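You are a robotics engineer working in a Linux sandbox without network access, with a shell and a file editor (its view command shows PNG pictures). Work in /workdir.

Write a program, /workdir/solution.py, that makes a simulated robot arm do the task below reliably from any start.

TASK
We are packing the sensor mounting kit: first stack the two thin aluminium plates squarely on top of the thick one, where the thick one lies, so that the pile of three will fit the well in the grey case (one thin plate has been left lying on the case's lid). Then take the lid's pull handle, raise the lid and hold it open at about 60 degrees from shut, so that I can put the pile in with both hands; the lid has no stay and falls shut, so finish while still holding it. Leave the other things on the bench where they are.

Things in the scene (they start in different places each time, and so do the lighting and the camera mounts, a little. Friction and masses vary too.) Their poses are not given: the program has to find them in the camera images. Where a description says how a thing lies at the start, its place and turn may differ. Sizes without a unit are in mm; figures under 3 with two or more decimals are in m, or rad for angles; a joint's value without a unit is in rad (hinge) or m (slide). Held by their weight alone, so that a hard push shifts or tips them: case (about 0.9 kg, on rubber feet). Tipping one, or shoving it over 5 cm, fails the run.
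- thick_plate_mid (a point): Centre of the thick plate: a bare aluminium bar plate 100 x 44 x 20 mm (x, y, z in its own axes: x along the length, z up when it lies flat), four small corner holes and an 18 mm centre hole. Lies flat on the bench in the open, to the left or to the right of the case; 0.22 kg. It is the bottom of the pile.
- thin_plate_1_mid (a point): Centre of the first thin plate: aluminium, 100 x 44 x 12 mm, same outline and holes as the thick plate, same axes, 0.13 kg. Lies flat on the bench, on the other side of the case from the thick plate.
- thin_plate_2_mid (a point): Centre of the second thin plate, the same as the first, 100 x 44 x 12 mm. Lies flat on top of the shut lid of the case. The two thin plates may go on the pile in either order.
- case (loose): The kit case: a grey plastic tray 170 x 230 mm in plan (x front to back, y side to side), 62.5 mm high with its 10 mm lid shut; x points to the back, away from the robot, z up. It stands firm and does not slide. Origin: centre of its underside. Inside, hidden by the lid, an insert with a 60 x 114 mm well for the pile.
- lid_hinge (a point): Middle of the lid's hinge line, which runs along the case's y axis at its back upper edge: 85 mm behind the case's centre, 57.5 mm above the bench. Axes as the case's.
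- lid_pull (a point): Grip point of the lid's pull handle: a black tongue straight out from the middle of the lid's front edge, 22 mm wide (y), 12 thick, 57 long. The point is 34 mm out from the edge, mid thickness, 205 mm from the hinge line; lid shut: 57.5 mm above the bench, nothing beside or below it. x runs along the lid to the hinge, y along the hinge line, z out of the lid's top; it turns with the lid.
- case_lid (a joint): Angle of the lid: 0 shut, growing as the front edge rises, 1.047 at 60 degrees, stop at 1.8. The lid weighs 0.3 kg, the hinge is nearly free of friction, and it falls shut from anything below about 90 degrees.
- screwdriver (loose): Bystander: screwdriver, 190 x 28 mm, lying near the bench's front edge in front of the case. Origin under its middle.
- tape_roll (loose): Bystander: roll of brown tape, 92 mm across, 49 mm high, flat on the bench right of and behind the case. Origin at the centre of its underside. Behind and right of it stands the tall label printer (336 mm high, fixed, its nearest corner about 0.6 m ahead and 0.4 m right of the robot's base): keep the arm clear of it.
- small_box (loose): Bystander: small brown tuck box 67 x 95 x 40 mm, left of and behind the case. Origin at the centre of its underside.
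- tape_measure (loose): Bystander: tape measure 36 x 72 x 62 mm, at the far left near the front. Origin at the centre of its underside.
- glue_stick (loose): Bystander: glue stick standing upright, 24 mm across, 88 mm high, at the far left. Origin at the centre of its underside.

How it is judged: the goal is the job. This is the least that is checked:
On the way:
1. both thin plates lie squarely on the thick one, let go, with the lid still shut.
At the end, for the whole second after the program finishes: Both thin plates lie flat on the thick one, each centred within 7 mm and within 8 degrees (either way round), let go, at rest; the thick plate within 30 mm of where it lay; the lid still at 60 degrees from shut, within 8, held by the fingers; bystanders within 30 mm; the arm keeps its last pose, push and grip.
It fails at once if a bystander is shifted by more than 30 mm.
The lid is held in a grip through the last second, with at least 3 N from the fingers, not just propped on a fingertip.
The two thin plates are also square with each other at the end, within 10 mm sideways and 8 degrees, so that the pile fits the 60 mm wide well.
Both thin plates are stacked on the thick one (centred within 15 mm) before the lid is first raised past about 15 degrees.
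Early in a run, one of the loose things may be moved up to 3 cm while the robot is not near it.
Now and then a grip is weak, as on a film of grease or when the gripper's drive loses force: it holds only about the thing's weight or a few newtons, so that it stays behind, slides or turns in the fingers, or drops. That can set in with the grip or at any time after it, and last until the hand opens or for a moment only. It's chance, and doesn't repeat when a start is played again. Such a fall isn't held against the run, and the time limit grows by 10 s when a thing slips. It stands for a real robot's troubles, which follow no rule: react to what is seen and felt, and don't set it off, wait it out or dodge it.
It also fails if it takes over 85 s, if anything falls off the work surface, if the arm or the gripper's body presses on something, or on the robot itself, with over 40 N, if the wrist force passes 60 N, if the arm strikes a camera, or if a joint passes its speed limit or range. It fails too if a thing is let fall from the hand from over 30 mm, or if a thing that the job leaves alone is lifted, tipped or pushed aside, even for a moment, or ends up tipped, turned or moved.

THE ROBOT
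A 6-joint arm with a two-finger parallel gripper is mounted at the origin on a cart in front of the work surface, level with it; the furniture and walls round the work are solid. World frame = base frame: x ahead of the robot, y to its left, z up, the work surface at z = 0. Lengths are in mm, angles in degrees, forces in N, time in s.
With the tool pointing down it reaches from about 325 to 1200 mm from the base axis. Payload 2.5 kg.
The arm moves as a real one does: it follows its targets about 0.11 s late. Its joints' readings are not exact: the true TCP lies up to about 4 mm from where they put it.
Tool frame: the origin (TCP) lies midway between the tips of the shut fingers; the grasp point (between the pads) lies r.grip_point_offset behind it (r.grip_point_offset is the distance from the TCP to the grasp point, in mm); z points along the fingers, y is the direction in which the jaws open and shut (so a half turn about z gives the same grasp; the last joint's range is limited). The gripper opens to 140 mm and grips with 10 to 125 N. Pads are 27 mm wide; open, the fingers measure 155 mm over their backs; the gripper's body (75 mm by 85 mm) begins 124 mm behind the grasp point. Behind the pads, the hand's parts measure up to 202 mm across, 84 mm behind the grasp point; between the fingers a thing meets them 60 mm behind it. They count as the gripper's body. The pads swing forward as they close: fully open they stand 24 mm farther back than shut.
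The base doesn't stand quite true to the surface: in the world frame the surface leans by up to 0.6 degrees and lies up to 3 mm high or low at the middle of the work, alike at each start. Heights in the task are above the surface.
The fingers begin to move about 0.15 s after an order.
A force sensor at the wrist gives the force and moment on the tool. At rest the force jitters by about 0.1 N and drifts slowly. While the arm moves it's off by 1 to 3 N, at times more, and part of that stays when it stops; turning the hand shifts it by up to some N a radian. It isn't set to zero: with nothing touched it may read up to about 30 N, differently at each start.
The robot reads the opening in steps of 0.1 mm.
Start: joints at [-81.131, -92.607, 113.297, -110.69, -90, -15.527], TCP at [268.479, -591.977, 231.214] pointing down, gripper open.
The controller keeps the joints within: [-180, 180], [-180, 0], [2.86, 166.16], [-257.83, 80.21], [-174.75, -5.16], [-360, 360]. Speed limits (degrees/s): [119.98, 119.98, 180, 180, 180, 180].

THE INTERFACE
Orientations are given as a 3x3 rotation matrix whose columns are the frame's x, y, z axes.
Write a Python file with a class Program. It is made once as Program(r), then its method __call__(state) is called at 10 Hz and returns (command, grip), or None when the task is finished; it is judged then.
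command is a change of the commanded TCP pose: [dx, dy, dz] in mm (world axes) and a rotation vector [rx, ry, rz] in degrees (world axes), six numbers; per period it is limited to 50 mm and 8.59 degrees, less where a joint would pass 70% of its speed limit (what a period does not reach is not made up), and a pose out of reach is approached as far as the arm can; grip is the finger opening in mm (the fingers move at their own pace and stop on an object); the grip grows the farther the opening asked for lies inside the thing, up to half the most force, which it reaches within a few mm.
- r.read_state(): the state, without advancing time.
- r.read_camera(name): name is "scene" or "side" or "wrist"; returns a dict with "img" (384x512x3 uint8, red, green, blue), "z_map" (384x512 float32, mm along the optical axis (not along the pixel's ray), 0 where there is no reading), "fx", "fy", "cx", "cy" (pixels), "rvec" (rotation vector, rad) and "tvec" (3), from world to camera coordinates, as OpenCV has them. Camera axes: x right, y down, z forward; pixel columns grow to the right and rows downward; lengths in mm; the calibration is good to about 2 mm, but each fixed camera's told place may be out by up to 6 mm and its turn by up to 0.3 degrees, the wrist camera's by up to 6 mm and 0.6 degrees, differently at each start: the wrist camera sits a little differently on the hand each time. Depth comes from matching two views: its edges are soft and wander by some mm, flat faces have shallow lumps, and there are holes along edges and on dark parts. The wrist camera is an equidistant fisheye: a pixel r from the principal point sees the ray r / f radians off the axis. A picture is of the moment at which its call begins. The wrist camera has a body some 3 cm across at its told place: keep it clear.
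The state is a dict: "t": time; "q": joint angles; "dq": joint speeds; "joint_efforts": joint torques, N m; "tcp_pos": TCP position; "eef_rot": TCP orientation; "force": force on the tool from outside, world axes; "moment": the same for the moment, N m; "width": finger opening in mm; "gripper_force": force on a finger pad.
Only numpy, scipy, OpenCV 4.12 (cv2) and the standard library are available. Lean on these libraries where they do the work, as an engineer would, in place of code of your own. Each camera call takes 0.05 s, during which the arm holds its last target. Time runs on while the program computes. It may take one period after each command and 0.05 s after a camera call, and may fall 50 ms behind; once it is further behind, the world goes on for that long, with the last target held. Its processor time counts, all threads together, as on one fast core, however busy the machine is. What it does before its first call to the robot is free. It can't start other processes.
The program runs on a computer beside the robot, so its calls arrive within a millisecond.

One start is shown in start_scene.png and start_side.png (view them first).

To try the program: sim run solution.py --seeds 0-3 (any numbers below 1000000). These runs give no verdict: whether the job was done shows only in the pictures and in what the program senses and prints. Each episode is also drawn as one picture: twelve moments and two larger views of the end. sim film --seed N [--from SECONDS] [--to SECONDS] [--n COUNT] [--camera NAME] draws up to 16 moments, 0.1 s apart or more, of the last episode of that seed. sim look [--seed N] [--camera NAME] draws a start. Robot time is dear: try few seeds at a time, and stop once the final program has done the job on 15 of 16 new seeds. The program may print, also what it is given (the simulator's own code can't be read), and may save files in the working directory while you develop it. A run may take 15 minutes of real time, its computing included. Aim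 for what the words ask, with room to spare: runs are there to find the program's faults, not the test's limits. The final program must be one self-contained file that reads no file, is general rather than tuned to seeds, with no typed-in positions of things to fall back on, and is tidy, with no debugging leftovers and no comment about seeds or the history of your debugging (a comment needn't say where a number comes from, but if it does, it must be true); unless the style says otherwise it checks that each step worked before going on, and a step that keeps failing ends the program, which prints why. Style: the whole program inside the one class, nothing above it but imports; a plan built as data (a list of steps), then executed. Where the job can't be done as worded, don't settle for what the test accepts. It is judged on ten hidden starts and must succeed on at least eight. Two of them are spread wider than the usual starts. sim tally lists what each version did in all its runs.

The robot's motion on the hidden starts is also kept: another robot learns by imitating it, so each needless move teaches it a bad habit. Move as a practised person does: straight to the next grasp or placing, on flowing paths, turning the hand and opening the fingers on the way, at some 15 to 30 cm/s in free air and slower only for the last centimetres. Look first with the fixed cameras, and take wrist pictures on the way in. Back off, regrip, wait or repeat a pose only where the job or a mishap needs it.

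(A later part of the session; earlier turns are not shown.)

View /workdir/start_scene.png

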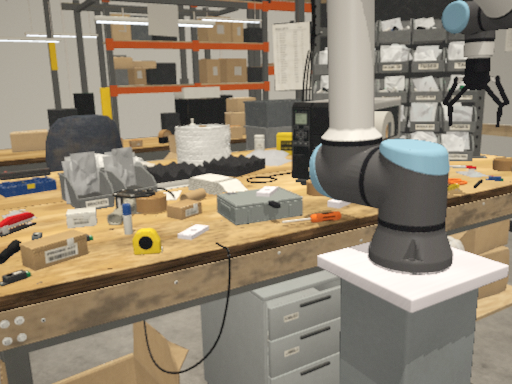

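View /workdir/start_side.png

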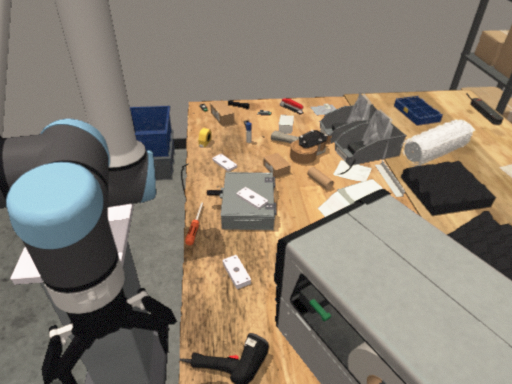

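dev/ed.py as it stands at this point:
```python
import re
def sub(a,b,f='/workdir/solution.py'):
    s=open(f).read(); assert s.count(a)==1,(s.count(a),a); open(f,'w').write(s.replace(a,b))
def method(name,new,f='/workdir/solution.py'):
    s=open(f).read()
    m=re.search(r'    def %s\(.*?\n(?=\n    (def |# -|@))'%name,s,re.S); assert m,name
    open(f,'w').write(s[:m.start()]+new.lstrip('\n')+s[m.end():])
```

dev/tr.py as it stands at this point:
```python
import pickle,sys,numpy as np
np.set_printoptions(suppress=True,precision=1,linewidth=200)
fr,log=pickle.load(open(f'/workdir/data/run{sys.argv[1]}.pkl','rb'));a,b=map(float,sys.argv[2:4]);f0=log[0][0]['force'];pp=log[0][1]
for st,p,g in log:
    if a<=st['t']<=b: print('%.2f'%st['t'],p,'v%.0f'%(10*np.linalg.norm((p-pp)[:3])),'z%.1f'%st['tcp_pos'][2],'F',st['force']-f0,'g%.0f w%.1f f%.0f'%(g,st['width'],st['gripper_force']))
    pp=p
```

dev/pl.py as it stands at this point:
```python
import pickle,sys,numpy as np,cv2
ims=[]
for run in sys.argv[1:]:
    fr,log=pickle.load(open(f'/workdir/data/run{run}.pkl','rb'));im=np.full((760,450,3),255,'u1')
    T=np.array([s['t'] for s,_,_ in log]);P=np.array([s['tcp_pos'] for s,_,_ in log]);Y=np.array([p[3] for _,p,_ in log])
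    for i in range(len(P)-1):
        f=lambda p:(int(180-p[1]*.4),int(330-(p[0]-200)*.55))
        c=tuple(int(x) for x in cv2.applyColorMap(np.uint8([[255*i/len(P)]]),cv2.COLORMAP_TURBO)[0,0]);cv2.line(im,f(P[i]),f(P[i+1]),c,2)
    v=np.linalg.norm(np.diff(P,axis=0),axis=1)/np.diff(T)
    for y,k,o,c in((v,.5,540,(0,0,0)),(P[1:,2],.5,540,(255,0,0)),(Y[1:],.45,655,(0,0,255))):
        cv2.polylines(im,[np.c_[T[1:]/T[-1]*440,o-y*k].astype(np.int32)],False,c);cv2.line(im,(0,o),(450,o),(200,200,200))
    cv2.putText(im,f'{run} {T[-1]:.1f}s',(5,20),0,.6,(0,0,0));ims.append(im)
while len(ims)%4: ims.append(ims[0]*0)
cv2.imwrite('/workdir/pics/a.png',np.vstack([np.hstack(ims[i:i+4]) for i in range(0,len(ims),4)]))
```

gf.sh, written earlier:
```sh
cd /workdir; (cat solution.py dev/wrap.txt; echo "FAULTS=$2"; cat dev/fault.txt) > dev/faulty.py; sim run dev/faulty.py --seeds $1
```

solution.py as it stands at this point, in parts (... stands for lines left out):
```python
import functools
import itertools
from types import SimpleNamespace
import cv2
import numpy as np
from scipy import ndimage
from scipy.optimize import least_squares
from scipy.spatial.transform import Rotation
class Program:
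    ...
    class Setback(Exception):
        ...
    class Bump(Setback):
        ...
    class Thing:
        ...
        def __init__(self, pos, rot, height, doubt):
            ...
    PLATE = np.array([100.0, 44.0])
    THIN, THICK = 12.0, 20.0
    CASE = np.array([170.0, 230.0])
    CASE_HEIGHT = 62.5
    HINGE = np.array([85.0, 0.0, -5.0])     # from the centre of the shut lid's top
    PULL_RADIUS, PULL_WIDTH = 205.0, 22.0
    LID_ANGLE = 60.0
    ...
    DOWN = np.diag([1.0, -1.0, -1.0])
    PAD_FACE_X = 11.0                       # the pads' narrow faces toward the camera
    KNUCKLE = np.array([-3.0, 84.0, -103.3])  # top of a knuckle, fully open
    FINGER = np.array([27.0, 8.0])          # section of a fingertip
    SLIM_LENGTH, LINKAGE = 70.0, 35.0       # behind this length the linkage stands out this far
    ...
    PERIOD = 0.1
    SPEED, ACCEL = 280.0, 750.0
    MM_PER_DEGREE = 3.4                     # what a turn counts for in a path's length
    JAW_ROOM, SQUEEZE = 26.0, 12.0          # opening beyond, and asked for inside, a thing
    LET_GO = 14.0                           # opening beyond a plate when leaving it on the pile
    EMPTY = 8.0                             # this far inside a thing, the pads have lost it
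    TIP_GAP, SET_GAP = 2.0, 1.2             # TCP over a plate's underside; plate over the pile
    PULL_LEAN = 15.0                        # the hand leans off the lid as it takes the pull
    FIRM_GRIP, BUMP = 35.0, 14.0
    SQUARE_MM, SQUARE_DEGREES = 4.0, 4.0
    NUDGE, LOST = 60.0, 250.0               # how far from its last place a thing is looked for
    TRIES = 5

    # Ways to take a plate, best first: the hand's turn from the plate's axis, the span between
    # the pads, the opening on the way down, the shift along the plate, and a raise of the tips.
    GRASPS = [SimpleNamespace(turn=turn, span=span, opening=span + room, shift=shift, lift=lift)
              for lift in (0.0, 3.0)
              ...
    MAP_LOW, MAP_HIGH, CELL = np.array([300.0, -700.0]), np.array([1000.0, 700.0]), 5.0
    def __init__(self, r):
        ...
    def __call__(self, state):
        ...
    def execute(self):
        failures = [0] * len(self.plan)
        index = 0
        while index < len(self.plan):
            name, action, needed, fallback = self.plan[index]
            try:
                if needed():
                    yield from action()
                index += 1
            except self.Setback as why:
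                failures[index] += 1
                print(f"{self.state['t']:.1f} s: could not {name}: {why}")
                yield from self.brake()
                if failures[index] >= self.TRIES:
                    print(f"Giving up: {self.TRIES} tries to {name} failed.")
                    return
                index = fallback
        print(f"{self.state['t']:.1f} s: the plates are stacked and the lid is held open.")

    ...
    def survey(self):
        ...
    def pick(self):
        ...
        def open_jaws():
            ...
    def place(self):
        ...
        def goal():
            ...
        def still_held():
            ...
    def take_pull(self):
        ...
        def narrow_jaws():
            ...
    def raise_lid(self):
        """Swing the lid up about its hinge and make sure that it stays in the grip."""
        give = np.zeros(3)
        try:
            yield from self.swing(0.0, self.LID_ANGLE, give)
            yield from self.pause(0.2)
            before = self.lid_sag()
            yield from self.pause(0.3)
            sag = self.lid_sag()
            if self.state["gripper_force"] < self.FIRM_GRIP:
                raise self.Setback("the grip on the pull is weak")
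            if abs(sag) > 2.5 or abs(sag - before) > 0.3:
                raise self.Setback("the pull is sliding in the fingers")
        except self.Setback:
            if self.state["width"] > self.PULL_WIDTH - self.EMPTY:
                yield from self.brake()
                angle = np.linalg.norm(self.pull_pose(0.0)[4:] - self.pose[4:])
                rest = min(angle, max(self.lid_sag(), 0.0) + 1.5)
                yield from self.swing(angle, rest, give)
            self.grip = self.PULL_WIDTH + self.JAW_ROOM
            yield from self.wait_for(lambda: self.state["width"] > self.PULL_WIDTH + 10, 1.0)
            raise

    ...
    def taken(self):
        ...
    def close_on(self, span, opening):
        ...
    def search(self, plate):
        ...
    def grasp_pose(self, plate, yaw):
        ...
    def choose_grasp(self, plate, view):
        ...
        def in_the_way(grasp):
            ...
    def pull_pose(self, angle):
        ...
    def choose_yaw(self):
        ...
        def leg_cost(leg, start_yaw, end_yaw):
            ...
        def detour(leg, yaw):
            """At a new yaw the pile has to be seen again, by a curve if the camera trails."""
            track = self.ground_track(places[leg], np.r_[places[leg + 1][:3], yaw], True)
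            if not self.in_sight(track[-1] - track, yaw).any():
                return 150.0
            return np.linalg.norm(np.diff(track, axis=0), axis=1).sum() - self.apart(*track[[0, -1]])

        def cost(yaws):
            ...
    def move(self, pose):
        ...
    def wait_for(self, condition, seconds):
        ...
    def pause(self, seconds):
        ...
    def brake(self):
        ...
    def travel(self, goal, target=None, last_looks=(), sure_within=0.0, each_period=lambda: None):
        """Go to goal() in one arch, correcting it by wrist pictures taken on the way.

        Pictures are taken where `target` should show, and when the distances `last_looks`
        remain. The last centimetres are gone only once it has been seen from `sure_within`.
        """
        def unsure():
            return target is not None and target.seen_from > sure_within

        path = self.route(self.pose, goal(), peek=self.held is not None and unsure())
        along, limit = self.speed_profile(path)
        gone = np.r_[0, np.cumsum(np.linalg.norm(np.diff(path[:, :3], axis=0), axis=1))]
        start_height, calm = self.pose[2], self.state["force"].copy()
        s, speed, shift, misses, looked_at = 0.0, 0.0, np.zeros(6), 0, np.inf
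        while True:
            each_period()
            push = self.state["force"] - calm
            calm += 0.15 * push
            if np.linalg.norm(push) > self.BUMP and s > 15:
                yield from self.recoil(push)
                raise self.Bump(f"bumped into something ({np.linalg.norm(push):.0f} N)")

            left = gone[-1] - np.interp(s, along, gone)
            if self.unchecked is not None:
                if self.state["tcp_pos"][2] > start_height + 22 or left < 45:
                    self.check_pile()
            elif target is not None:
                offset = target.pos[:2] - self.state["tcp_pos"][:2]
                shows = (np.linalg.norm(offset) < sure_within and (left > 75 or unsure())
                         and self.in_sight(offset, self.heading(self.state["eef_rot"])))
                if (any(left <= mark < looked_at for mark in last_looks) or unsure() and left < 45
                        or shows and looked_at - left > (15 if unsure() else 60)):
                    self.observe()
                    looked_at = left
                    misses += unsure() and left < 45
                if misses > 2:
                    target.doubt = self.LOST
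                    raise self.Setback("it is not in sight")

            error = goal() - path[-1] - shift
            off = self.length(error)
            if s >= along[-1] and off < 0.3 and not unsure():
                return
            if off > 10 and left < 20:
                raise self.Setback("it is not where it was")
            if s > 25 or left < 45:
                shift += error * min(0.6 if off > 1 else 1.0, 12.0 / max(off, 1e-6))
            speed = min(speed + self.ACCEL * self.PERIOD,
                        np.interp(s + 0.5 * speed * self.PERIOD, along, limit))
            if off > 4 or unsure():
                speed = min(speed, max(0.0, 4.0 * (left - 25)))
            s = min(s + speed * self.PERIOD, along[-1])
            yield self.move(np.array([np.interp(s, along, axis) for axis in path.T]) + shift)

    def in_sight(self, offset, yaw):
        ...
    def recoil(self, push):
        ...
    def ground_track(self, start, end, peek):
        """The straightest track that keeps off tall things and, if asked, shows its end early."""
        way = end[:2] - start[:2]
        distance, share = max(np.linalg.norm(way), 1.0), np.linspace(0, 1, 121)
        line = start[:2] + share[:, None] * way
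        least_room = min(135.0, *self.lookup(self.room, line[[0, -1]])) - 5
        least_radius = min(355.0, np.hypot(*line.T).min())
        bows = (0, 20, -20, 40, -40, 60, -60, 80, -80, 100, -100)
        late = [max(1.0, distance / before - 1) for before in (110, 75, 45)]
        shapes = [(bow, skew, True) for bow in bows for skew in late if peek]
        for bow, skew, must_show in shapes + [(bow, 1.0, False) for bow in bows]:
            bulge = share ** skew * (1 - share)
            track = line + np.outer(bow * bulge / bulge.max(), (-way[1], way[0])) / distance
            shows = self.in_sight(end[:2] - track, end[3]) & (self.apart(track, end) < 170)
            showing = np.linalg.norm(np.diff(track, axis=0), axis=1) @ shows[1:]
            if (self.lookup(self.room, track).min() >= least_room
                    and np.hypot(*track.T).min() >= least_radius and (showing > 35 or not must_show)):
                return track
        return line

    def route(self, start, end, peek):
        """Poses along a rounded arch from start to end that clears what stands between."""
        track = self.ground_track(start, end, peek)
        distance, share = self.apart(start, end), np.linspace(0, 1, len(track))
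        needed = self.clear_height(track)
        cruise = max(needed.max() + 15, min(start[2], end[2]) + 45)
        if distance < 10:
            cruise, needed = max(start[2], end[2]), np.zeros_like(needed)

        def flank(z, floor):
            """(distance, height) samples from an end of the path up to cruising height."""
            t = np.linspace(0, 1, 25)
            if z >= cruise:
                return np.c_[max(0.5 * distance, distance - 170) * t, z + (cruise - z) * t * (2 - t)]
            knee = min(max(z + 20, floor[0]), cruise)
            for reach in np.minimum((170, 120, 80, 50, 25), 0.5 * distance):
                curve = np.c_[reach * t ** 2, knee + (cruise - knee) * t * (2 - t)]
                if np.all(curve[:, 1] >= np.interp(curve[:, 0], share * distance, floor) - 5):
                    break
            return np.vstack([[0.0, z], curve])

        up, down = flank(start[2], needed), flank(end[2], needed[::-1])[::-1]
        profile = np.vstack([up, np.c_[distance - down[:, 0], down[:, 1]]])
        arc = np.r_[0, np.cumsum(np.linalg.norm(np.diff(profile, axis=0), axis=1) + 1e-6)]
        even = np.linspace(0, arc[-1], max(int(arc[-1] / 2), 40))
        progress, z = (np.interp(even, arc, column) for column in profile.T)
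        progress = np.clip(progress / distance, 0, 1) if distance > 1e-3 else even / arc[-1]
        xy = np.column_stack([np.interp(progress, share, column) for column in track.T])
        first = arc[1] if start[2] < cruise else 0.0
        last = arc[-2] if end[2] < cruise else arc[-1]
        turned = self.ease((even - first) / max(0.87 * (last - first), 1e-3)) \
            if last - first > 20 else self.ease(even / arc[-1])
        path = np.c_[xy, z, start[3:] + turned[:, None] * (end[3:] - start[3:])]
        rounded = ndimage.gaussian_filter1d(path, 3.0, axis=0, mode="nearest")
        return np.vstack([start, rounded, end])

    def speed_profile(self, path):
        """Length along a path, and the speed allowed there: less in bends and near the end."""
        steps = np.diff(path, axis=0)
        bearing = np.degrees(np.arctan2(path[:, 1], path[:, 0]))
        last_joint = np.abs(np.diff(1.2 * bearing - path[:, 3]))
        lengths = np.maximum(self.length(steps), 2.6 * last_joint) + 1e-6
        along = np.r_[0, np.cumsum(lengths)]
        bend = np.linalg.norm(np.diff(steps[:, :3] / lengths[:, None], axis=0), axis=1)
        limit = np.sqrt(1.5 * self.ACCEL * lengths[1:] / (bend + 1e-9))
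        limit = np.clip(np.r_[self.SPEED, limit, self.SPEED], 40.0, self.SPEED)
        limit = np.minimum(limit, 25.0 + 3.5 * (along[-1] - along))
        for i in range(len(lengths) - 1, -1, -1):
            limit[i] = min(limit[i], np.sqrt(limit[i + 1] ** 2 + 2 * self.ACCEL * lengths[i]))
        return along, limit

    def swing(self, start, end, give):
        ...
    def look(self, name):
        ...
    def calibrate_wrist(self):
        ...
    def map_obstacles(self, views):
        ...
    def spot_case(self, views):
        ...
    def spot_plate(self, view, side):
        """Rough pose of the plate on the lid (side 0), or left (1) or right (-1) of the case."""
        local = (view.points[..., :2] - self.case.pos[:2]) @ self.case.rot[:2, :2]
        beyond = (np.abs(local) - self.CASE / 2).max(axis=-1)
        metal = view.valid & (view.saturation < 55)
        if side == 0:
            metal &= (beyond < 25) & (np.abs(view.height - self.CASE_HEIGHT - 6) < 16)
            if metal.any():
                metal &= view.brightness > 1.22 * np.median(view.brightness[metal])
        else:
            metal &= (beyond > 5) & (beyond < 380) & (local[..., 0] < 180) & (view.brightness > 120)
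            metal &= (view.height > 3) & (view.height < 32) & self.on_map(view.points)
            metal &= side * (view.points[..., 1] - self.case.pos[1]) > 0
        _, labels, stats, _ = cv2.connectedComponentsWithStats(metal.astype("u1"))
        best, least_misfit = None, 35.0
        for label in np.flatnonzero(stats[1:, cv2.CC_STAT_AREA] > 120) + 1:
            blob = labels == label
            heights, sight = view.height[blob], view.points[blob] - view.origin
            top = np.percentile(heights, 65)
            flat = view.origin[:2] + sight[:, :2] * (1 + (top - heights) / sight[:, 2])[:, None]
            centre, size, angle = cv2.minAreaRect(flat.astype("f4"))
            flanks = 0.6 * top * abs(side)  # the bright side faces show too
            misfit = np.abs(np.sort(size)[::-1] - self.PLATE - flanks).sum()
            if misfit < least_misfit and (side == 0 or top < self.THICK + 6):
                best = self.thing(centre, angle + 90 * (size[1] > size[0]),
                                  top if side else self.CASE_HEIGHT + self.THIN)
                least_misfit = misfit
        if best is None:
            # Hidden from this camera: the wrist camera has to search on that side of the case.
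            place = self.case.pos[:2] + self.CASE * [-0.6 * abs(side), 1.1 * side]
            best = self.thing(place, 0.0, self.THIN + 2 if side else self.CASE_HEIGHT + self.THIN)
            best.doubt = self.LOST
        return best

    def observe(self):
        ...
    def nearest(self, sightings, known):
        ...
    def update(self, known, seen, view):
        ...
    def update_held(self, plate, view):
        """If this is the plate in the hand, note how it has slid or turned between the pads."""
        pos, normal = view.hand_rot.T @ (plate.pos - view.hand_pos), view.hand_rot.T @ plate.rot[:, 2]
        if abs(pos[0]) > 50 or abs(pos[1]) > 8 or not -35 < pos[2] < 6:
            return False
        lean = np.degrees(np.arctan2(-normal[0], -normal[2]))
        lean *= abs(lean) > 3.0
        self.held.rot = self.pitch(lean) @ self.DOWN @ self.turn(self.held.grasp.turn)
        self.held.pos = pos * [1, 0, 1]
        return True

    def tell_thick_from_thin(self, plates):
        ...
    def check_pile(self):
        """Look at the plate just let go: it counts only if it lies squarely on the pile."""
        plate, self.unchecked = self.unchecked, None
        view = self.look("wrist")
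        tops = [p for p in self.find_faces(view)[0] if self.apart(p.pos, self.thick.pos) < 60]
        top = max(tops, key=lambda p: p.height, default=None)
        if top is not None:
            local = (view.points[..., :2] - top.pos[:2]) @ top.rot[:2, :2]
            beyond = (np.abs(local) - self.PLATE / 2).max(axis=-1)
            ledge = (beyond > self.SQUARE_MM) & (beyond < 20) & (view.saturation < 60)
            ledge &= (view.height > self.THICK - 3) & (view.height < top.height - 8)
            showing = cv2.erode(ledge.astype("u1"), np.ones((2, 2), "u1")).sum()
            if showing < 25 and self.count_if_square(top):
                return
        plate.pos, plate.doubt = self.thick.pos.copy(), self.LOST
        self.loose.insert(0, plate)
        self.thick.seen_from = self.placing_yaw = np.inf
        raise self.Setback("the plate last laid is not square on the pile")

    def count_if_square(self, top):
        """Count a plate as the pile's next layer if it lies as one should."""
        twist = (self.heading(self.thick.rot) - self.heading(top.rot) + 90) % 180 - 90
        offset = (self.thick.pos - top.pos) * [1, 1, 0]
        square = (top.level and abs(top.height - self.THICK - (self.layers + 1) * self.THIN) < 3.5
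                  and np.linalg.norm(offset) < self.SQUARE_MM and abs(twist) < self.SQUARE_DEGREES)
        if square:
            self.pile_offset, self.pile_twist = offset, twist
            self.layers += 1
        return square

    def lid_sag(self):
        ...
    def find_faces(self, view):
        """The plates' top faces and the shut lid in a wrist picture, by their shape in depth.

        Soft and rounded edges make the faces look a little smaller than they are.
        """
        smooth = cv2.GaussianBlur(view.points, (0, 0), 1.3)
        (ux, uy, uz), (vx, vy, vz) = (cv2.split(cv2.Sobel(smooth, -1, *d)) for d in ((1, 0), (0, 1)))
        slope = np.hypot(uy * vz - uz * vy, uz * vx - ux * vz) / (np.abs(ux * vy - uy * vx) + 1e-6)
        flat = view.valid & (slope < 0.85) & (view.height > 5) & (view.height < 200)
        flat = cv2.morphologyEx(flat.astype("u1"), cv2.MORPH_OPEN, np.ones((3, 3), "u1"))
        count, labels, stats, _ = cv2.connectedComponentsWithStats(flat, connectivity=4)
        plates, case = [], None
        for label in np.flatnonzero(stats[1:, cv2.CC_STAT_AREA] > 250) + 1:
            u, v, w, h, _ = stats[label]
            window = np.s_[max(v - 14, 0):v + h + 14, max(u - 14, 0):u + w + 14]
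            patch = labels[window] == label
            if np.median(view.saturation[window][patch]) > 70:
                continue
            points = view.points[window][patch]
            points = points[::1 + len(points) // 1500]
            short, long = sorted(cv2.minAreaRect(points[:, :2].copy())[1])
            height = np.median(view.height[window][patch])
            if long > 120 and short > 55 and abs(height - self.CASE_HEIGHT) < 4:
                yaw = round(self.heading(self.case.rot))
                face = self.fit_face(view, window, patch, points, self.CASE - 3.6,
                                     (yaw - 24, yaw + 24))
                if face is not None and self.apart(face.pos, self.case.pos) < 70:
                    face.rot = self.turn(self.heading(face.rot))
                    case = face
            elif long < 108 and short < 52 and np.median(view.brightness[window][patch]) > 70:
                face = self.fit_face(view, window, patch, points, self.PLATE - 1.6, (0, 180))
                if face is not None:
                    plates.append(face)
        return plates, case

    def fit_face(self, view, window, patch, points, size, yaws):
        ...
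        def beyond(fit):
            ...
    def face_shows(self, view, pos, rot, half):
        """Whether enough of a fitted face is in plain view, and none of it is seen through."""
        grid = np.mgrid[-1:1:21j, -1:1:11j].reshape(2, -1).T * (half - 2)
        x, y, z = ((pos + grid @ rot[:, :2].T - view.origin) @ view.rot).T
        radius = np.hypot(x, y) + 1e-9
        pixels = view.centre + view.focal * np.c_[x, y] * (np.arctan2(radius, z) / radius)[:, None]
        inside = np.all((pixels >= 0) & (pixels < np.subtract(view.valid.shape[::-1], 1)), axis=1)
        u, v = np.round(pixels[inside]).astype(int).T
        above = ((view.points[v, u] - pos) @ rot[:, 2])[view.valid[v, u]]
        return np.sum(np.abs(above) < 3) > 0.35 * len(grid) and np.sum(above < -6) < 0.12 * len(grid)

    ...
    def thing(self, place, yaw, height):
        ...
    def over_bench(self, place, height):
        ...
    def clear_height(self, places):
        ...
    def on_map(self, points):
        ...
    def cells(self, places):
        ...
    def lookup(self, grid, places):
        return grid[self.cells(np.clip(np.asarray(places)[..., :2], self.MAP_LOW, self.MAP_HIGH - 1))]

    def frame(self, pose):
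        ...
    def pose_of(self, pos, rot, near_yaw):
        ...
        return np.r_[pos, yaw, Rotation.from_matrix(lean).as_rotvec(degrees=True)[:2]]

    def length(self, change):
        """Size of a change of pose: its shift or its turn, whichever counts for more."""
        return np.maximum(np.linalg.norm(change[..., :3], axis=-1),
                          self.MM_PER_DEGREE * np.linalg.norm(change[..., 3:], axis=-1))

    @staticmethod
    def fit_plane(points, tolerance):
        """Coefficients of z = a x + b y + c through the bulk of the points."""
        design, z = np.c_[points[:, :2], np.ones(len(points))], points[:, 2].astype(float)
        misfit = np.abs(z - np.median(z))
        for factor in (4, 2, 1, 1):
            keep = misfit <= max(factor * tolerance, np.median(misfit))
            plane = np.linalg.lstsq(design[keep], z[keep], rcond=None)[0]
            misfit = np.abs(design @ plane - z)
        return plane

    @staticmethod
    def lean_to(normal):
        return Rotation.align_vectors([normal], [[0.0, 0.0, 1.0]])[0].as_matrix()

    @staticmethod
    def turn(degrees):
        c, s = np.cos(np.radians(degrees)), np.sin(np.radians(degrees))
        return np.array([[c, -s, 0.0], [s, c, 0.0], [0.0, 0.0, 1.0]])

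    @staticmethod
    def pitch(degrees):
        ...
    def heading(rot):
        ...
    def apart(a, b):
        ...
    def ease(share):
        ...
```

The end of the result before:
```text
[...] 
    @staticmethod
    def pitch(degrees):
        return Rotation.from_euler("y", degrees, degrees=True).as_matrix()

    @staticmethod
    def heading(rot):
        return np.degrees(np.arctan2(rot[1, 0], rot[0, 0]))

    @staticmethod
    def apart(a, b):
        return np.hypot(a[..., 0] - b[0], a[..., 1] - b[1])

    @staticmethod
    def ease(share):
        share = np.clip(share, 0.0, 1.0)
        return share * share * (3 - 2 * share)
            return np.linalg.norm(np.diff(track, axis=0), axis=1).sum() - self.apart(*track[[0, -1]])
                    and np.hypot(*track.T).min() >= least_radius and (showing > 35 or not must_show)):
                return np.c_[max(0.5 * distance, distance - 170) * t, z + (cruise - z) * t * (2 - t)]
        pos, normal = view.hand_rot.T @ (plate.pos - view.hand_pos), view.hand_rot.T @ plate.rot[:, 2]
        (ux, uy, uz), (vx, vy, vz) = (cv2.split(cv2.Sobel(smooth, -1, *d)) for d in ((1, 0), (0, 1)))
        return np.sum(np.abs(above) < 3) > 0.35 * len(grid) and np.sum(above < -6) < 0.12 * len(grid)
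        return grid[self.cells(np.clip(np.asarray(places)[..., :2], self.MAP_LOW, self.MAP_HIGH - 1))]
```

```bash
cd /workdir; cat > dev/e8.py <<'E'
from ed import *
sub('''            local = (view.points[..., :2] - top.pos[:2]) @ top.rot[:2, :2]
            beyond = (np.abs(local) - self.PLATE / 2).max(axis=-1)
            ledge = (beyond > self.SQUARE_MM) & (beyond < 20) & (view.saturation < 60)
''','''            # A lower plate that stands out from under it shows as a ledge.
            beyond = self.outside(view.points, top, self.PLATE)
            ledge = (beyond > self.SQUARE_MM) & (beyond < 15) & (view.saturation < 60)
            ledge &= self.outside(view.points, self.case, self.CASE) > 12
''')
sub('''        local = (view.points[..., :2] - self.case.pos[:2]) @ self.case.rot[:2, :2]
        beyond = (np.abs(local) - self.CASE / 2).max(axis=-1)
''','''        beyond = self.outside(view.points, self.case, self.CASE)
        behind = (view.points - self.case.pos) @ self.case.rot[:, 0]
''')
sub("(local[..., 0] < 180)","(behind < 180)")
sub('''    @staticmethod
    def fit_plane''','''    @staticmethod
    def outside(points, thing, size):
        """How far points lie outside a thing's outline, seen from above."""
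        local = (points[..., :2] - thing.pos[:2]) @ thing.rot[:2, :2]
        return np.maximum(np.abs(local[..., 0]) - size[0] / 2, np.abs(local[..., 1]) - size[1] / 2)

    @staticmethod
    def fit_plane''')
sub("            return np.linalg.norm(np.diff(track, axis=0), axis=1).sum() - self.apart(*track[[0, -1]])","            return self.strides(track).sum() - self.apart(track[0], track[-1])")
sub("np.linalg.norm(np.diff(track, axis=0), axis=1) @ shows[1:]","self.strides(track) @ shows[1:]")
sub("np.linalg.norm(np.diff(path[:, :3], axis=0), axis=1)","self.strides(path[:, :3])")
sub("np.linalg.norm(np.diff(profile, axis=0), axis=1)","self.strides(profile)")
sub("np.linalg.norm(np.diff(steps[:, :3] / lengths[:, None], axis=0), axis=1)","self.strides(steps[:, :3] / lengths[:, None])")
sub('''    @staticmethod
    def ease''','''    @staticmethod
    def strides(points):
        return np.linalg.norm(np.diff(points, axis=0), axis=1)

    @staticmethod
    def ease''')
sub('''            if (self.lookup(self.room, track).min() >= least_room
                    and np.hypot(*track.T).min() >= least_radius and (showing > 35 or not must_show)):
''','''            if ((showing > 35 or not must_show) and np.hypot(*track.T).min() >= least_radius
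                    and self.lookup(self.room, track).min() >= least_room):
''')
sub("                return np.c_[max(0.5 * distance, distance - 170) * t, z","                reach = max(0.5 * distance, distance - 170)\n                return np.c_[reach * t, z")
sub("        pos, normal = view.hand_rot.T @ (plate.pos - view.hand_pos), view.hand_rot.T @ plate.rot[:, 2]","        pos = view.hand_rot.T @ (plate.pos - view.hand_pos)\n        normal = view.hand_rot.T @ plate.rot[:, 2]")
sub("        (ux, uy, uz), (vx, vy, vz) = (cv2.split(cv2.Sobel(smooth, -1, *d)) for d in ((1, 0), (0, 1)))","        ux, uy, uz = cv2.split(cv2.Sobel(smooth, -1, 1, 0))\n        vx, vy, vz = cv2.split(cv2.Sobel(smooth, -1, 0, 1))")
sub("        return np.sum(np.abs(above) < 3) > 0.35 * len(grid) and np.sum(above < -6) < 0.12 * len(grid)","        on_face, through = np.sum(np.abs(above) < 3), np.sum(above < -6)\n        return on_face > 0.35 * len(grid) and through < 0.12 * len(grid)")
sub("        return grid[self.cells(np.clip(np.asarray(places)[..., :2], self.MAP_LOW, self.MAP_HIGH - 1))]","        places = np.clip(np.asarray(places)[..., :2], self.MAP_LOW, self.MAP_HIGH - 1)\n        return grid[self.cells(places)]")
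sub("        count, labels, stats, _ = cv2.connectedComponentsWithStats(flat","        _, labels, stats, _ = cv2.connectedComponentsWithStats(flat")
sub('''            self.layers += 1
''','''            self.layers += 1
            print(f"{self.state['t']:.1f} s: thin plate {self.layers} lies on the pile, "
                  f"{np.linalg.norm(offset):.1f} mm and {abs(twist):.1f} degrees off the thick one.")
''')
sub('''                raise self.Setback("the pull is sliding in the fingers")
''','''                raise self.Setback("the pull is sliding in the fingers")
            print(f"{self.state['t']:.1f} s: the lid stands at about {self.LID_ANGLE - sag:.0f} "
                  f"degrees, gripped with {self.state['gripper_force']:.0f} N.")
''')
sub('''        print(f"{self.state['t']:.1f} s: the plates are stacked and the lid is held open.")
''','''        print("Done.")
''')
sub("    FIRM_GRIP, BUMP = 35.0, 14.0\n    SQUARE_MM, SQUARE_DEGREES = 4.0, 4.0\n","    FIRM_GRIP, BUMP = 35.0, 14.0            # least force on a pad; most sudden force at the wrist\n    SQUARE_MM, SQUARE_DEGREES = 4.0, 4.0    # a plate further off than this is laid again\n")
E
cd dev; python3 e8.py; cd ..; python3 - <<'E'
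s=open('dev/fault.txt').read()
s=s.replace("        if s.left is None:\n","""        if kind=='weak':
            s.SET_GAP=-4.0 if s.layers==1 else 1.2
            if s.left is None and s.layers==2 and st['gripper_force']>30 and st['tcp_pos'][2]>x: s.left=0; s.weak=True
            if getattr(s,'weak',False):
                if out[1]>30: s.weak=False
                else: return out[0],20.5
            return out
        if s.left is None:
""",1)
open('dev/fault.txt','w').write(s)
E
sh dev/gf.sh 16 "('weak',2,120)"; sh dev/gf.sh 20 "('plate',1,420)"; sh dev/gf.sh 21 "('plate',0,330)"; sh dev/gf.sh 22 "('plate',0,130)"
```

```text
seed 16: ran (25.75 s)
  peaks (forces smoothed over 0.04 s; joint_speed as a share of its limit): {'wrist_N': 57.38, 'joint_speed': 0.48}
  printed:
    fault ('weak', 2, 120)
    7.2 s: thin plate 1 lies on the pile, 0.4 mm and 0.1 degrees off the thick one.
    square True off [-0.3  0.3] tw -0.1 h 32.0
    14.2 s: thin plate 2 lies on the pile, 1.0 mm and 0.3 degrees off the thick one.
    square True off [ 0.6 -0.7] tw 0.3 h 44.0
    21.1 s: could not raise the lid and hold it: the grip on the pull is weak
    24.2 s: the lid stands at about 61 degrees, gripped with 62 N.
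    Done.
    log 26 sag -0.76 grip 62 lag 0.5
seed 16 drawn, picture: /workdir/pics/film_36_16.png
1 run
seed 20: ran (21.08 s, 0.08 s of it while the program computed)
  peaks (forces smoothed over 0.04 s; joint_speed as a share of its limit): {'wrist_N': 15.32, 'joint_speed': 0.36}
  printed:
    fault ('plate', 1, 420)
    6.7 s: thin plate 1 lies on the pile, 0.3 mm and 0.3 degrees off the thick one.
    square True off [-0.3 -0. ] tw 0.3 h 31.9
    9.8 s: could not stack the second thin plate: the plate slipped out of the fingers
    square False off [ 160.2 -258.9] tw 81.9 h 74.7
    14.7 s: thin plate 2 lies on the pile, 0.5 mm and 0.0 degrees off the thick one.
    square True off [-0.5 -0.1] tw -0.0 h 43.9
    19.6 s: the lid stands at about 61 degrees, gripped with 62 N.
    Done.
    log 27 sag -1.11 grip 62 lag 0.5
seed 20 drawn, picture: /workdir/pics/film_37_20.png
1 run
seed 21: ran (28.7 s, 0.05 s of it while the program computed)
  peaks (forces smoothed over 0.04 s; joint_speed as a share of its limit): {'wrist_N': 11.79, 'joint_speed': 0.58}
  printed:
    fault ('plate', 0, 330)
    11.2 s: could not stack the first thin plate: the plate slipped out of the fingers
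    square False off [ -13.4 -228.1] tw -0.4 h 74.8
    15.8 s: thin plate 1 lies on the pile, 0.2 mm and 0.5 degrees off the thick one.
    square True off [ 0.2 -0. ] tw -0.5 h 32.0
    21.2 s: thin plate 2 lies on the pile, 0.2 mm and 1.2 degrees off the thick one.
    square True off [0.2 0. ] tw 1.2 h 44.1
    27.2 s: the lid stands at about 61 degrees, gripped with 62 N.
    Done.
    log 28 sag -1.15 grip 62 lag 0.4
seed 21 drawn, picture: /workdir/pics/film_38_21.png
1 run
seed 22: ran (29.7 s)
  peaks (forces smoothed over 0.04 s; joint_speed as a share of its limit): {'wrist_N': 29.64, 'joint_speed': 0.46}
  printed:
    fault ('plate', 0, 130)
    6.2 s: could not stack the first thin plate: the plate slipped out of the fingers
    6.5 namespace(turn=90, span=100.0, opening=126.0, shift=0, lift=0.0)
    square False off [-22.  45.] tw -5.7 h 11.9
    8.2 namespace(turn=90, span=100.0, opening=126.0, shift=0, lift=0.0)
    9.4 s: could not stack the first thin plate: the plate slipped out of the fingers
    9.8 namespace(turn=0, span=44.0, opening=56.0, shift=0, lift=0.0)
    square False off [-28.   42.3] tw -4.2 h 12.0
    9.8 namespace(turn=0, span=44.0, opening=56.0, shift=0, lift=0.0)
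    11.6 s: could not pick up the first thin plate: bumped into something (24 N)
    11.6 namespace(turn=0, span=44.0, opening=56.0, shift=15, lift=0.0)
    15.0 s: thin plate 1 lies on the pile, 0.4 mm and 0.8 degrees off the thick one.
    square True off [ 0.1 -0.4] tw -0.8 h 32.0
    22.9 s: thin plate 2 lies on the pile, 0.3 mm and 0.0 degrees off the thick one.
    square True off [0.3 0.1] tw 0.0 h 44.0
    28.2 s: the lid stands at about 61 degrees, gripped with 62 N.
    Done.
    log 29 sag -0.63 grip 62 lag 0.4
seed 22 drawn, picture: /workdir/pics/film_39_22.png
1 run
```

```bash
cd /workdir; python3 dev/tr.py 26 13 14.2 | cut -c1-140;python3 dev/tr.py 26 18.6 21.4 | cut -c1-140; grep sag data/run26.txt; head -30 data/run28.txt | cut -c1-220; sed -n '/^6\./,/^13\./p' data/run29.txt | cut -c1-200;  python3 dev/tr.py 29 8 12 | cut -c1-140; python3 dev/pl.py 26 27 28 29
```

View /workdir/pics/a.png

```text
13.05 [ 389.9 -234.4   38.6 -116.2    0.     0. ] v47 z50.5 F [-0.9 -0.4 -2.4] g32 w40.3 f62
13.20 [ 389.9 -234.4   35.1 -116.2    0.     0. ] v35 z42.7 F [-0.  -0.2 -0.8] g32 w40.3 f62
13.30 [ 389.9 -234.4   33.4 -116.2    0.     0. ] v17 z38.7 F [-0.7 -0.  -2.6] g32 w40.3 f62
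13.40 [ 390.8 -235.7   37.9 -116.2    0.     0. ] v48 z36.9 F [-6.1  7.4 52. ] g32 w40.5 f66
13.50 [ 390.8 -235.7   37.9 -116.2    0.     0. ] v0 z37.2 F [-2.4  3.4 34.8] g32 w40.3 f65
13.60 [ 390.8 -235.7   37.9 -116.2    0.     0. ] v0 z37.8 F [-0.1  0.   0. ] g32 w40.3 f62
13.70 [ 390.8 -235.7   37.9 -116.2    0.     0. ] v0 z37.9 F [-0.4 -0.  -0.9] g58 w40.3 f62
13.80 [ 390.8 -235.7   37.9 -116.2    0.     0. ] v0 z37.9 F [-0.4 -0.  -0.8] g58 w40.3 f62
13.90 [ 390.8 -235.7   45.4 -116.2    0.    -0. ] v75 z37.9 F [-0.4 -0.1  0.2] g58 w50.3 f0
14.00 [ 391.  -235.2   60.4 -116.     0.    -0. ] v150 z39.2 F [-0.9  0.  -1.7] g58 w58.0 f0
14.10 [ 393.7 -228.7   79.4 -113.2    0.1   -0.3] v203 z46.6 F [-0.9 -0.2 -2. ] g58 w58.0 f0
14.20 [ 399.1 -215.9   91.9 -107.3    0.4   -0.9] v186 z60.8 F [ 0.3  0.3 -0.9] g58 w58.0 f0
18.60 [531.7  45.3 176.7  23.4 -10.1  23.4] v145 z151.0 F [-2.7 -2.9  5.4] g10 w20.7 f31
18.70 [539.3  48.6 187.8  23.4 -11.7  27. ] v138 z164.1 F [-4.  -2.7  5. ] g10 w20.7 f30
18.80 [546.9  51.9 197.6  23.4 -13.2  30.4] v129 z176.4 F [-5.2 -3.5  5.9] g10 w20.7 f30
18.90 [550.3  53.4 202.1  23.4 -13.8  31.9] v58 z187.5 F [-6.8 -3.5  8.1] g10 w20.7 f30
19.00 [549.4  53.  200.8  23.4 -13.6  31.4] v17 z196.6 F [-4.  -2.4  6.4] g10 w20.7 f30
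19.15 [546.2  51.6 197.5  23.4 -13.1  30.2] v48 z201.6 F [-4.6 -2.7  8.1] g10 w20.7 f30
19.25 [541.4  49.5 192.1  23.4 -12.2  28.2] v75 z200.5 F [-3.9 -3.6  7.9] g10 w20.7 f30
19.35 [535.8  47.1 184.6  23.4 -11.1  25.7] v97 z197.3 F [-1.7 -2.   5. ] g10 w20.7 f30
19.45 [529.5  44.3 175.2  23.4  -9.8  22.6] v116 z191.8 F [ 3.6  0.4 -1. ] g10 w20.7 f30
19.55 [523.   41.5 164.2  23.4  -8.3  19.2] v131 z184.2 F [ 4.4  1.4 -2.1] g10 w20.7 f30
19.65 [516.8  38.8 151.8  23.4  -6.7  15.5] v141 z174.9 F [ 1.9  1.5 -2.2] g10 w20.7 f30
19.75 [511.2  36.4 138.5  23.4  -5.1  11.7] v147 z164.0 F [ 2.6  1.8 -2.3] g10 w20.7 f30
19.85 [506.4  34.3 124.5  23.4  -3.4   7.8] v149 z151.7 F [ 2.5  1.7 -4. ] g10 w20.7 f30
19.95 [502.6  32.7 110.4  23.4  -1.7   4. ] v147 z138.4 F [ 2.2  0.6 -2.5] g10 w20.7 f30
20.05 [499.9  31.5  96.6  23.4  -0.1   0.3] v141 z124.5 F [ 2.7  1.8 -3.6] g10 w20.7 f30
20.15 [498.2  30.8  83.7  23.4   1.4  -3.1] v131 z110.4 F [ 2.3  1.8 -3.6] g10 w20.7 f30
20.25 [497.3  30.4  72.1  23.4   2.7  -6.2] v116 z96.7 F [ 3.   1.9 -3.9] g10 w20.7 f30
20.35 [497.1  30.3  62.4  23.4   3.8  -8.7] v97 z83.8 F [ 2.6  1.2 -1. ] g10 w20.7 f30
20.45 [497.1  30.3  54.9  23.4   4.6 -10.7] v75 z72.3 F [ 2.8  2.6 -3.4] g10 w20.7 f30
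20.55 [497.3  30.4  50.1  23.4   5.2 -11.9] v48 z62.6 F [ 2.9  0.8 -2. ] g10 w20.7 f30
20.65 [497.4  30.4  48.4  23.4   5.4 -12.4] v17 z55.2 F [ 2.4  0.9 -3.2] g10 w20.7 f30
20.75 [497.4  30.4  48.4  23.4   5.4 -12.4] v0 z50.5 F [ 2.1  1.3 -3.2] g48 w20.7 f30
20.85 [497.4  30.4  48.4  23.4   5.4 -12.4] v0 z48.6 F [ 2.8  0.7 -3.2] g48 w20.7 f30
20.95 [497.4  30.4  48.4  23.4   5.4 -12.4] v0 z48.3 F [0.5 0.1 0.1] g48 w30.7 f0
21.05 [498.   30.5  44.8  23.3   5.8 -13.5] v37 z48.4 F [0.4 0.3 0.4] g48 w47.8 f0
21.20 [498.   30.5  42.5  23.3   5.9 -13.8] v23 z47.9 F [0.6 1.1 1.3] g48 w47.9 f0
21.30 [498.   30.5  42.5  23.3   5.9 -13.8] v0 z45.1 F [-0.1 -0.1 -0.4] g10 w47.9 f0
21.40 [498.   30.5  42.5  23.3   5.9 -13.8] v0 z42.9 F [ 0.1  0.1 -0.4] g10 w47.9 f0
19.00 sag -1.05
23.90 sag -0.75
24.25 sag -0.76
0.00 == survey the bench
4.30   #3 @[444. 332. 162.]: ['[551.4 407.7  25.6] y-64.7 h19.9'] case None
4.30 err [ 3.3  0.9 -1.8] case [562.5  42.5  59.9] y-28.0 h62.5 thick [551.4 407.7  25.6] y-64.7 h19.9 loose ['[ 510.5 -308.5    6.4] y-71.5 h12.0', '[515.2  61.1  72.5] y55.9 h74.5']
4.30    done pose [444.  331.9 160.  -65.6   0.    0. ] w 140.0 f 0
4.30 == pick up the first thin plate
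7.45   #4 @[ 510. -304.   60.]: ['[ 533.5 -333.5   13.8] y-70.6 h12.0'] case None
8.60    done pose [ 533.5 -333.5    3.8  109.4    0.     0. ] w 40.3 f 63
8.60 == stack the first thin plate
11.10   #5 @[547. 223. 117.]: ['[555.8 403.8  27.3] y-65.1 h20.1', '[542.8 176.1  79.5] y-64.4 h74.9 TILT5'] case None
11.45 == pick up the first thin plate
11.75   #6 @[553. 294. 115.]: ['[556.4 404.7  27.2] y-65.2 h20.0', '[543.  176.6  79.3] y-64.7 h74.8'] case None
11.75 square False off [ -13.4 -228.1] tw -0.4 h 74.8
12.40   #7 @[545. 203. 111.]: ['[555.8 403.9  27.4] y-65.4 h20.1', '[542.9 175.2  79.6] y-64.6 h74.9', '[523.6  59.8  78.3] y56.0 h75.0'] case None
13.35    done pose [542.9 175.2  69.6 115.4   0.    0. ] w 40.5 f 62
13.35 == stack the first thin plate
13.95   #8 @[546. 228. 108.]: ['[555.8 403.9  27.3] y-64.8 h20.1', '[546.7 227.7 117.9] y-63.8 h112.7'] case None
13.95    held [-0.1  0.3 -9.7] n [0. 0.]
14.30   #9 @[551. 310. 109.]: ['[556.5 404.   27. ] y-65.1 h20.0', '[551.  310.6 119. ] y-64.0 h113.1'] case None
14.30    held [ 0.1  0.4 -9.7] n [0. 0.]
14.65   #10 @[556. 386.  86.]: ['[556.5 386.   95.4] y-64.3 h88.8'] case None
14.65    held [-0.2  0.6 -9.6] n [0. 0.]
15.00   #11 @[556. 404.  48.]: ['[556.6 404.1  58.1] y-64.5 h51.1'] case None
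15.00    held [ 0.   0.4 -9.6] n [0. 0.]
15.55    done pose [556.5 404.   30.5 114.9   0.    0. ] w 50.3 f 0
15.55 == pick up the second thin plate
15.85   #12 @[556. 402.  54.]: ['[556.7 404.   39. ] y-64.6 h32.0'] case None
15.85 square True off [ 0.2 -0. ] tw -0.5 h 32.0
17.20   #13 @[526.  85. 110.]: ['[520.7  57.2  79. ] y56.9 h75.0'] case [566.   44.1  67. ] y-28.3 h63.0
18.25    done pose [520.7  57.2  69.   56.9   0.    0. ] w 40.5 f 61
18.25 == stack the second thin plate
6.00   #6 @[ 410. -345.   74.]: ['[ 393.7 -312.2   14.6] y42.8 h11.9', '[ 415.6 -357.7   22.4] y38.1 h20.0'] case None
6.25 == pick up the first thin plate
6.55   #7 @[ 415. -359.   44.]: ['[ 393.9 -312.9   14.7] y43.8 h11.9', '[ 415.9 -358.    22.4] y38.1 h20.0'] case None
6.55 square False off [-22.  45.] tw -5.7 h 11.9
8.20   #8 @[ 398. -322.   57.]: ['[ 415.5 -355.6   22.5] y37.2 h20.0', '[ 393.8 -309.6   14.6] y42.6 h12.0'] case None
9.35    done pose [ 393.8 -309.6    4.6  -47.4    0.     0. ] w 95.2 f 61
9.35 == stack the first thin plate
9.55 == pick up the first thin plate
9.85   #9 @[ 394. -310.   16.]: ['[ 416.  -355.3   22.4] y38.4 h20.0', '[ 387.8 -315.7   14.6] y42.3 h12.0'] case None
9.85 square False off [-28.   42.3] tw -4.2 h 12.0
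9.85   #10 @[ 394. -310.   16.]: ['[ 415.7 -355.4   22.4] y38.3 h20.0', '[ 388.  -315.7   14.6] y42.5 h12.0'] case None
11.55 == pick up the first thin plate
11.55   #11 @[ 389. -317.   47.]: ['[ 430.6 -361.1   22.3] y35.6 h20.0', '[ 386.2 -319.8   14.6] y56.0 h12.0'] case None
13.10    done pose [ 394.5 -307.4    4.6   56.     0.     0. ] w 40.3 f 62
8.00 [ 398.1 -322.1   57.3  -36.1    0.     0. ] v25 z58.8 F [ 0.2 -0.   0.7] g126 w126.1 f0
8.10 [ 397.1 -319.8   56.   -39.8    0.     0. ] v29 z58.2 F [-0.4 -0.1  0.6] g126 w126.1 f0
8.20 [ 395.8 -315.2   53.6  -43.9    0.     0. ] v53 z57.3 F [-0.6 -0.   0.9] g126 w126.1 f0
8.35 [ 394.6 -311.8   49.2  -46.5    0.     0. ] v57 z55.6 F [ 0.5 -1.  -0.3] g126 w126.1 f0
8.45 [ 393.8 -309.6   33.8  -47.4    0.     0. ] v156 z53.3 F [-0.   0.4  0. ] g126 w126.1 f0
8.55 [ 393.8 -309.6   23.8  -47.4    0.     0. ] v100 z47.2 F [-0.7 -0.6  1.8] g126 w126.1 f0
8.65 [ 393.8 -309.6   16.3  -47.4    0.     0. ] v75 z34.9 F [ 0.3  2.  -0.1] g126 w126.1 f0
8.75 [ 393.8 -309.6   11.   -47.4    0.     0. ] v53 z24.6 F [-0.8  0.5 -0.6] g126 w126.1 f0
8.85 [ 393.8 -309.6    7.2  -47.4    0.     0. ] v38 z16.9 F [ 0.3 -0.2  0.9] g126 w126.1 f0
8.95 [ 393.8 -309.6    4.6  -47.4    0.     0. ] v26 z11.4 F [ 1.  -0.1 -0.2] g126 w126.1 f0
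9.05 [ 393.8 -309.6    4.6  -47.4    0.     0. ] v0 z7.6 F [-0.2 -0.1 -0.3] g88 w126.1 f0
9.15 [ 393.8 -309.6    4.6  -47.4    0.     0. ] v0 z5.1 F [-0.   0.4 -0. ] g88 w126.1 f0
9.25 [ 393.8 -309.6    4.6  -47.4    0.     0. ] v0 z4.7 F [ 0.   0.1 -0.1] g88 w116.0 f0
9.35 [ 393.8 -309.6   12.1  -47.4    0.     0. ] v75 z5.2 F [-0.5  2.3 29.8] g88 w95.2 f61
9.45 [ 393.8 -309.6   15.5  -47.4    0.     0. ] v34 z6.9 F [ 1.6 -1.5 25.1] g126 w89.7 f13
9.55 [ 393.8 -309.6   15.5  -47.4    0.     0. ] v0 z11.5 F [-0.3  0.6  0.1] g126 w88.0 f0
9.65 [ 393.8 -309.6   15.5  -47.4    0.     0. ] v0 z14.8 F [-0.  -0.2  0.7] g126 w98.0 f0
9.75 [ 393.8 -309.6   15.5  -47.4    0.     0. ] v0 z15.5 F [-0.4 -0.2  0.6] g126 w122.8 f0
9.85 [ 392.9 -310.6   15.5  -45.     0.     0. ] v13 z15.5 F [-0.3 -0.  -0. ] g56 w126.1 f0
10.05 [ 391.8 -311.7   15.5  -40.6    0.     0. ] v16 z15.5 F [ 0.2 -0.3  0.6] g56 w126.1 f0
10.15 [ 390.7 -312.9   15.5  -34.     0.     0. ] v16 z15.5 F [ 1.4  0.6 -0.4] g56 w116.0 f0
10.25 [ 389.7 -314.    15.5  -25.7    0.     0. ] v15 z15.5 F [ 0.1  1.1 -0.1] g56 w91.2 f0
10.35 [ 388.9 -314.8   15.3  -17.5    0.     0. ] v12 z15.5 F [-1.1 -1.2 -0.6] g56 w66.1 f0
10.45 [ 388.3 -315.4   14.8   -9.3    0.     0. ] v9 z15.5 F [ 0.   0.8 -0.2] g56 w56.0 f0
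10.55 [ 388.1 -315.6   14.    -1.     0.     0. ] v9 z15.2 F [-0.5 -0.  -0.6] g56 w56.0 f0
10.65 [ 388.  -315.7   12.9    7.2    0.     0. ] v11 z14.8 F [-0.8 -0.3  0.2] g56 w56.0 f0
10.75 [ 388.  -315.7   11.6   15.4    0.     0. ] v13 z13.9 F [-0.8 -0.3  0.5] g56 w56.0 f0
10.85 [ 388.  -315.7   10.2   23.6    0.     0. ] v14 z12.9 F [0.5 0.8 8.6] g56 w56.0 f4
10.95 [ 388.7 -316.7   13.5   23.6    0.     0. ] v35 z12.5 F [-0.   1.1 25.6] g56 w56.0 f13
11.05 [ 388.7 -316.7   18.5   23.6    0.     0. ] v50 z12.7 F [ 3.2  0.9 18.3] g56 w56.0 f10
11.15 [ 388.7 -316.7   28.5   23.6    0.     0. ] v100 z14.2 F [ 0.7  0.6 -0.6] g56 w56.0 f0
11.25 [ 388.7 -316.7   40.5   23.6    0.     0. ] v120 z19.3 F [ 0.7 -0.2 -0.1] g56 w56.0 f0
11.35 [ 388.7 -316.7   48.5   23.6    0.     0. ] v80 z28.7 F [-0.6  0.1  0.5] g56 w56.0 f0
11.45 [ 388.7 -316.7   51.5   23.6    0.     0. ] v30 z39.6 F [ 0.5 -0.9 -1.1] g56 w56.0 f0
11.55 [ 388.2 -316.1   47.8   25.8    0.     0. ] v38 z47.5 F [ 0.5 -0.3 -0.4] g56 w56.0 f0
11.70 [ 389.8 -313.7   45.2   31.4    0.     0. ] v38 z50.8 F [ 0.6 -0.7  0.9] g56 w56.0 f0
11.80 [ 391.5 -311.5   43.3   36.8    0.     0. ] v34 z48.1 F [ 1.5 -0.8 -0.1] g56 w56.0 f0
11.90 [ 393.2 -309.3   41.8   42.     0.     0. ] v32 z45.4 F [ 0.5 -0.8  1.3] g56 w56.0 f0
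12.00 [ 394.  -308.2   40.4   45.1    0.     0. ] v19 z43.4 F [ 0.  -0.3 -0.4] g56 w56.0 f0
```

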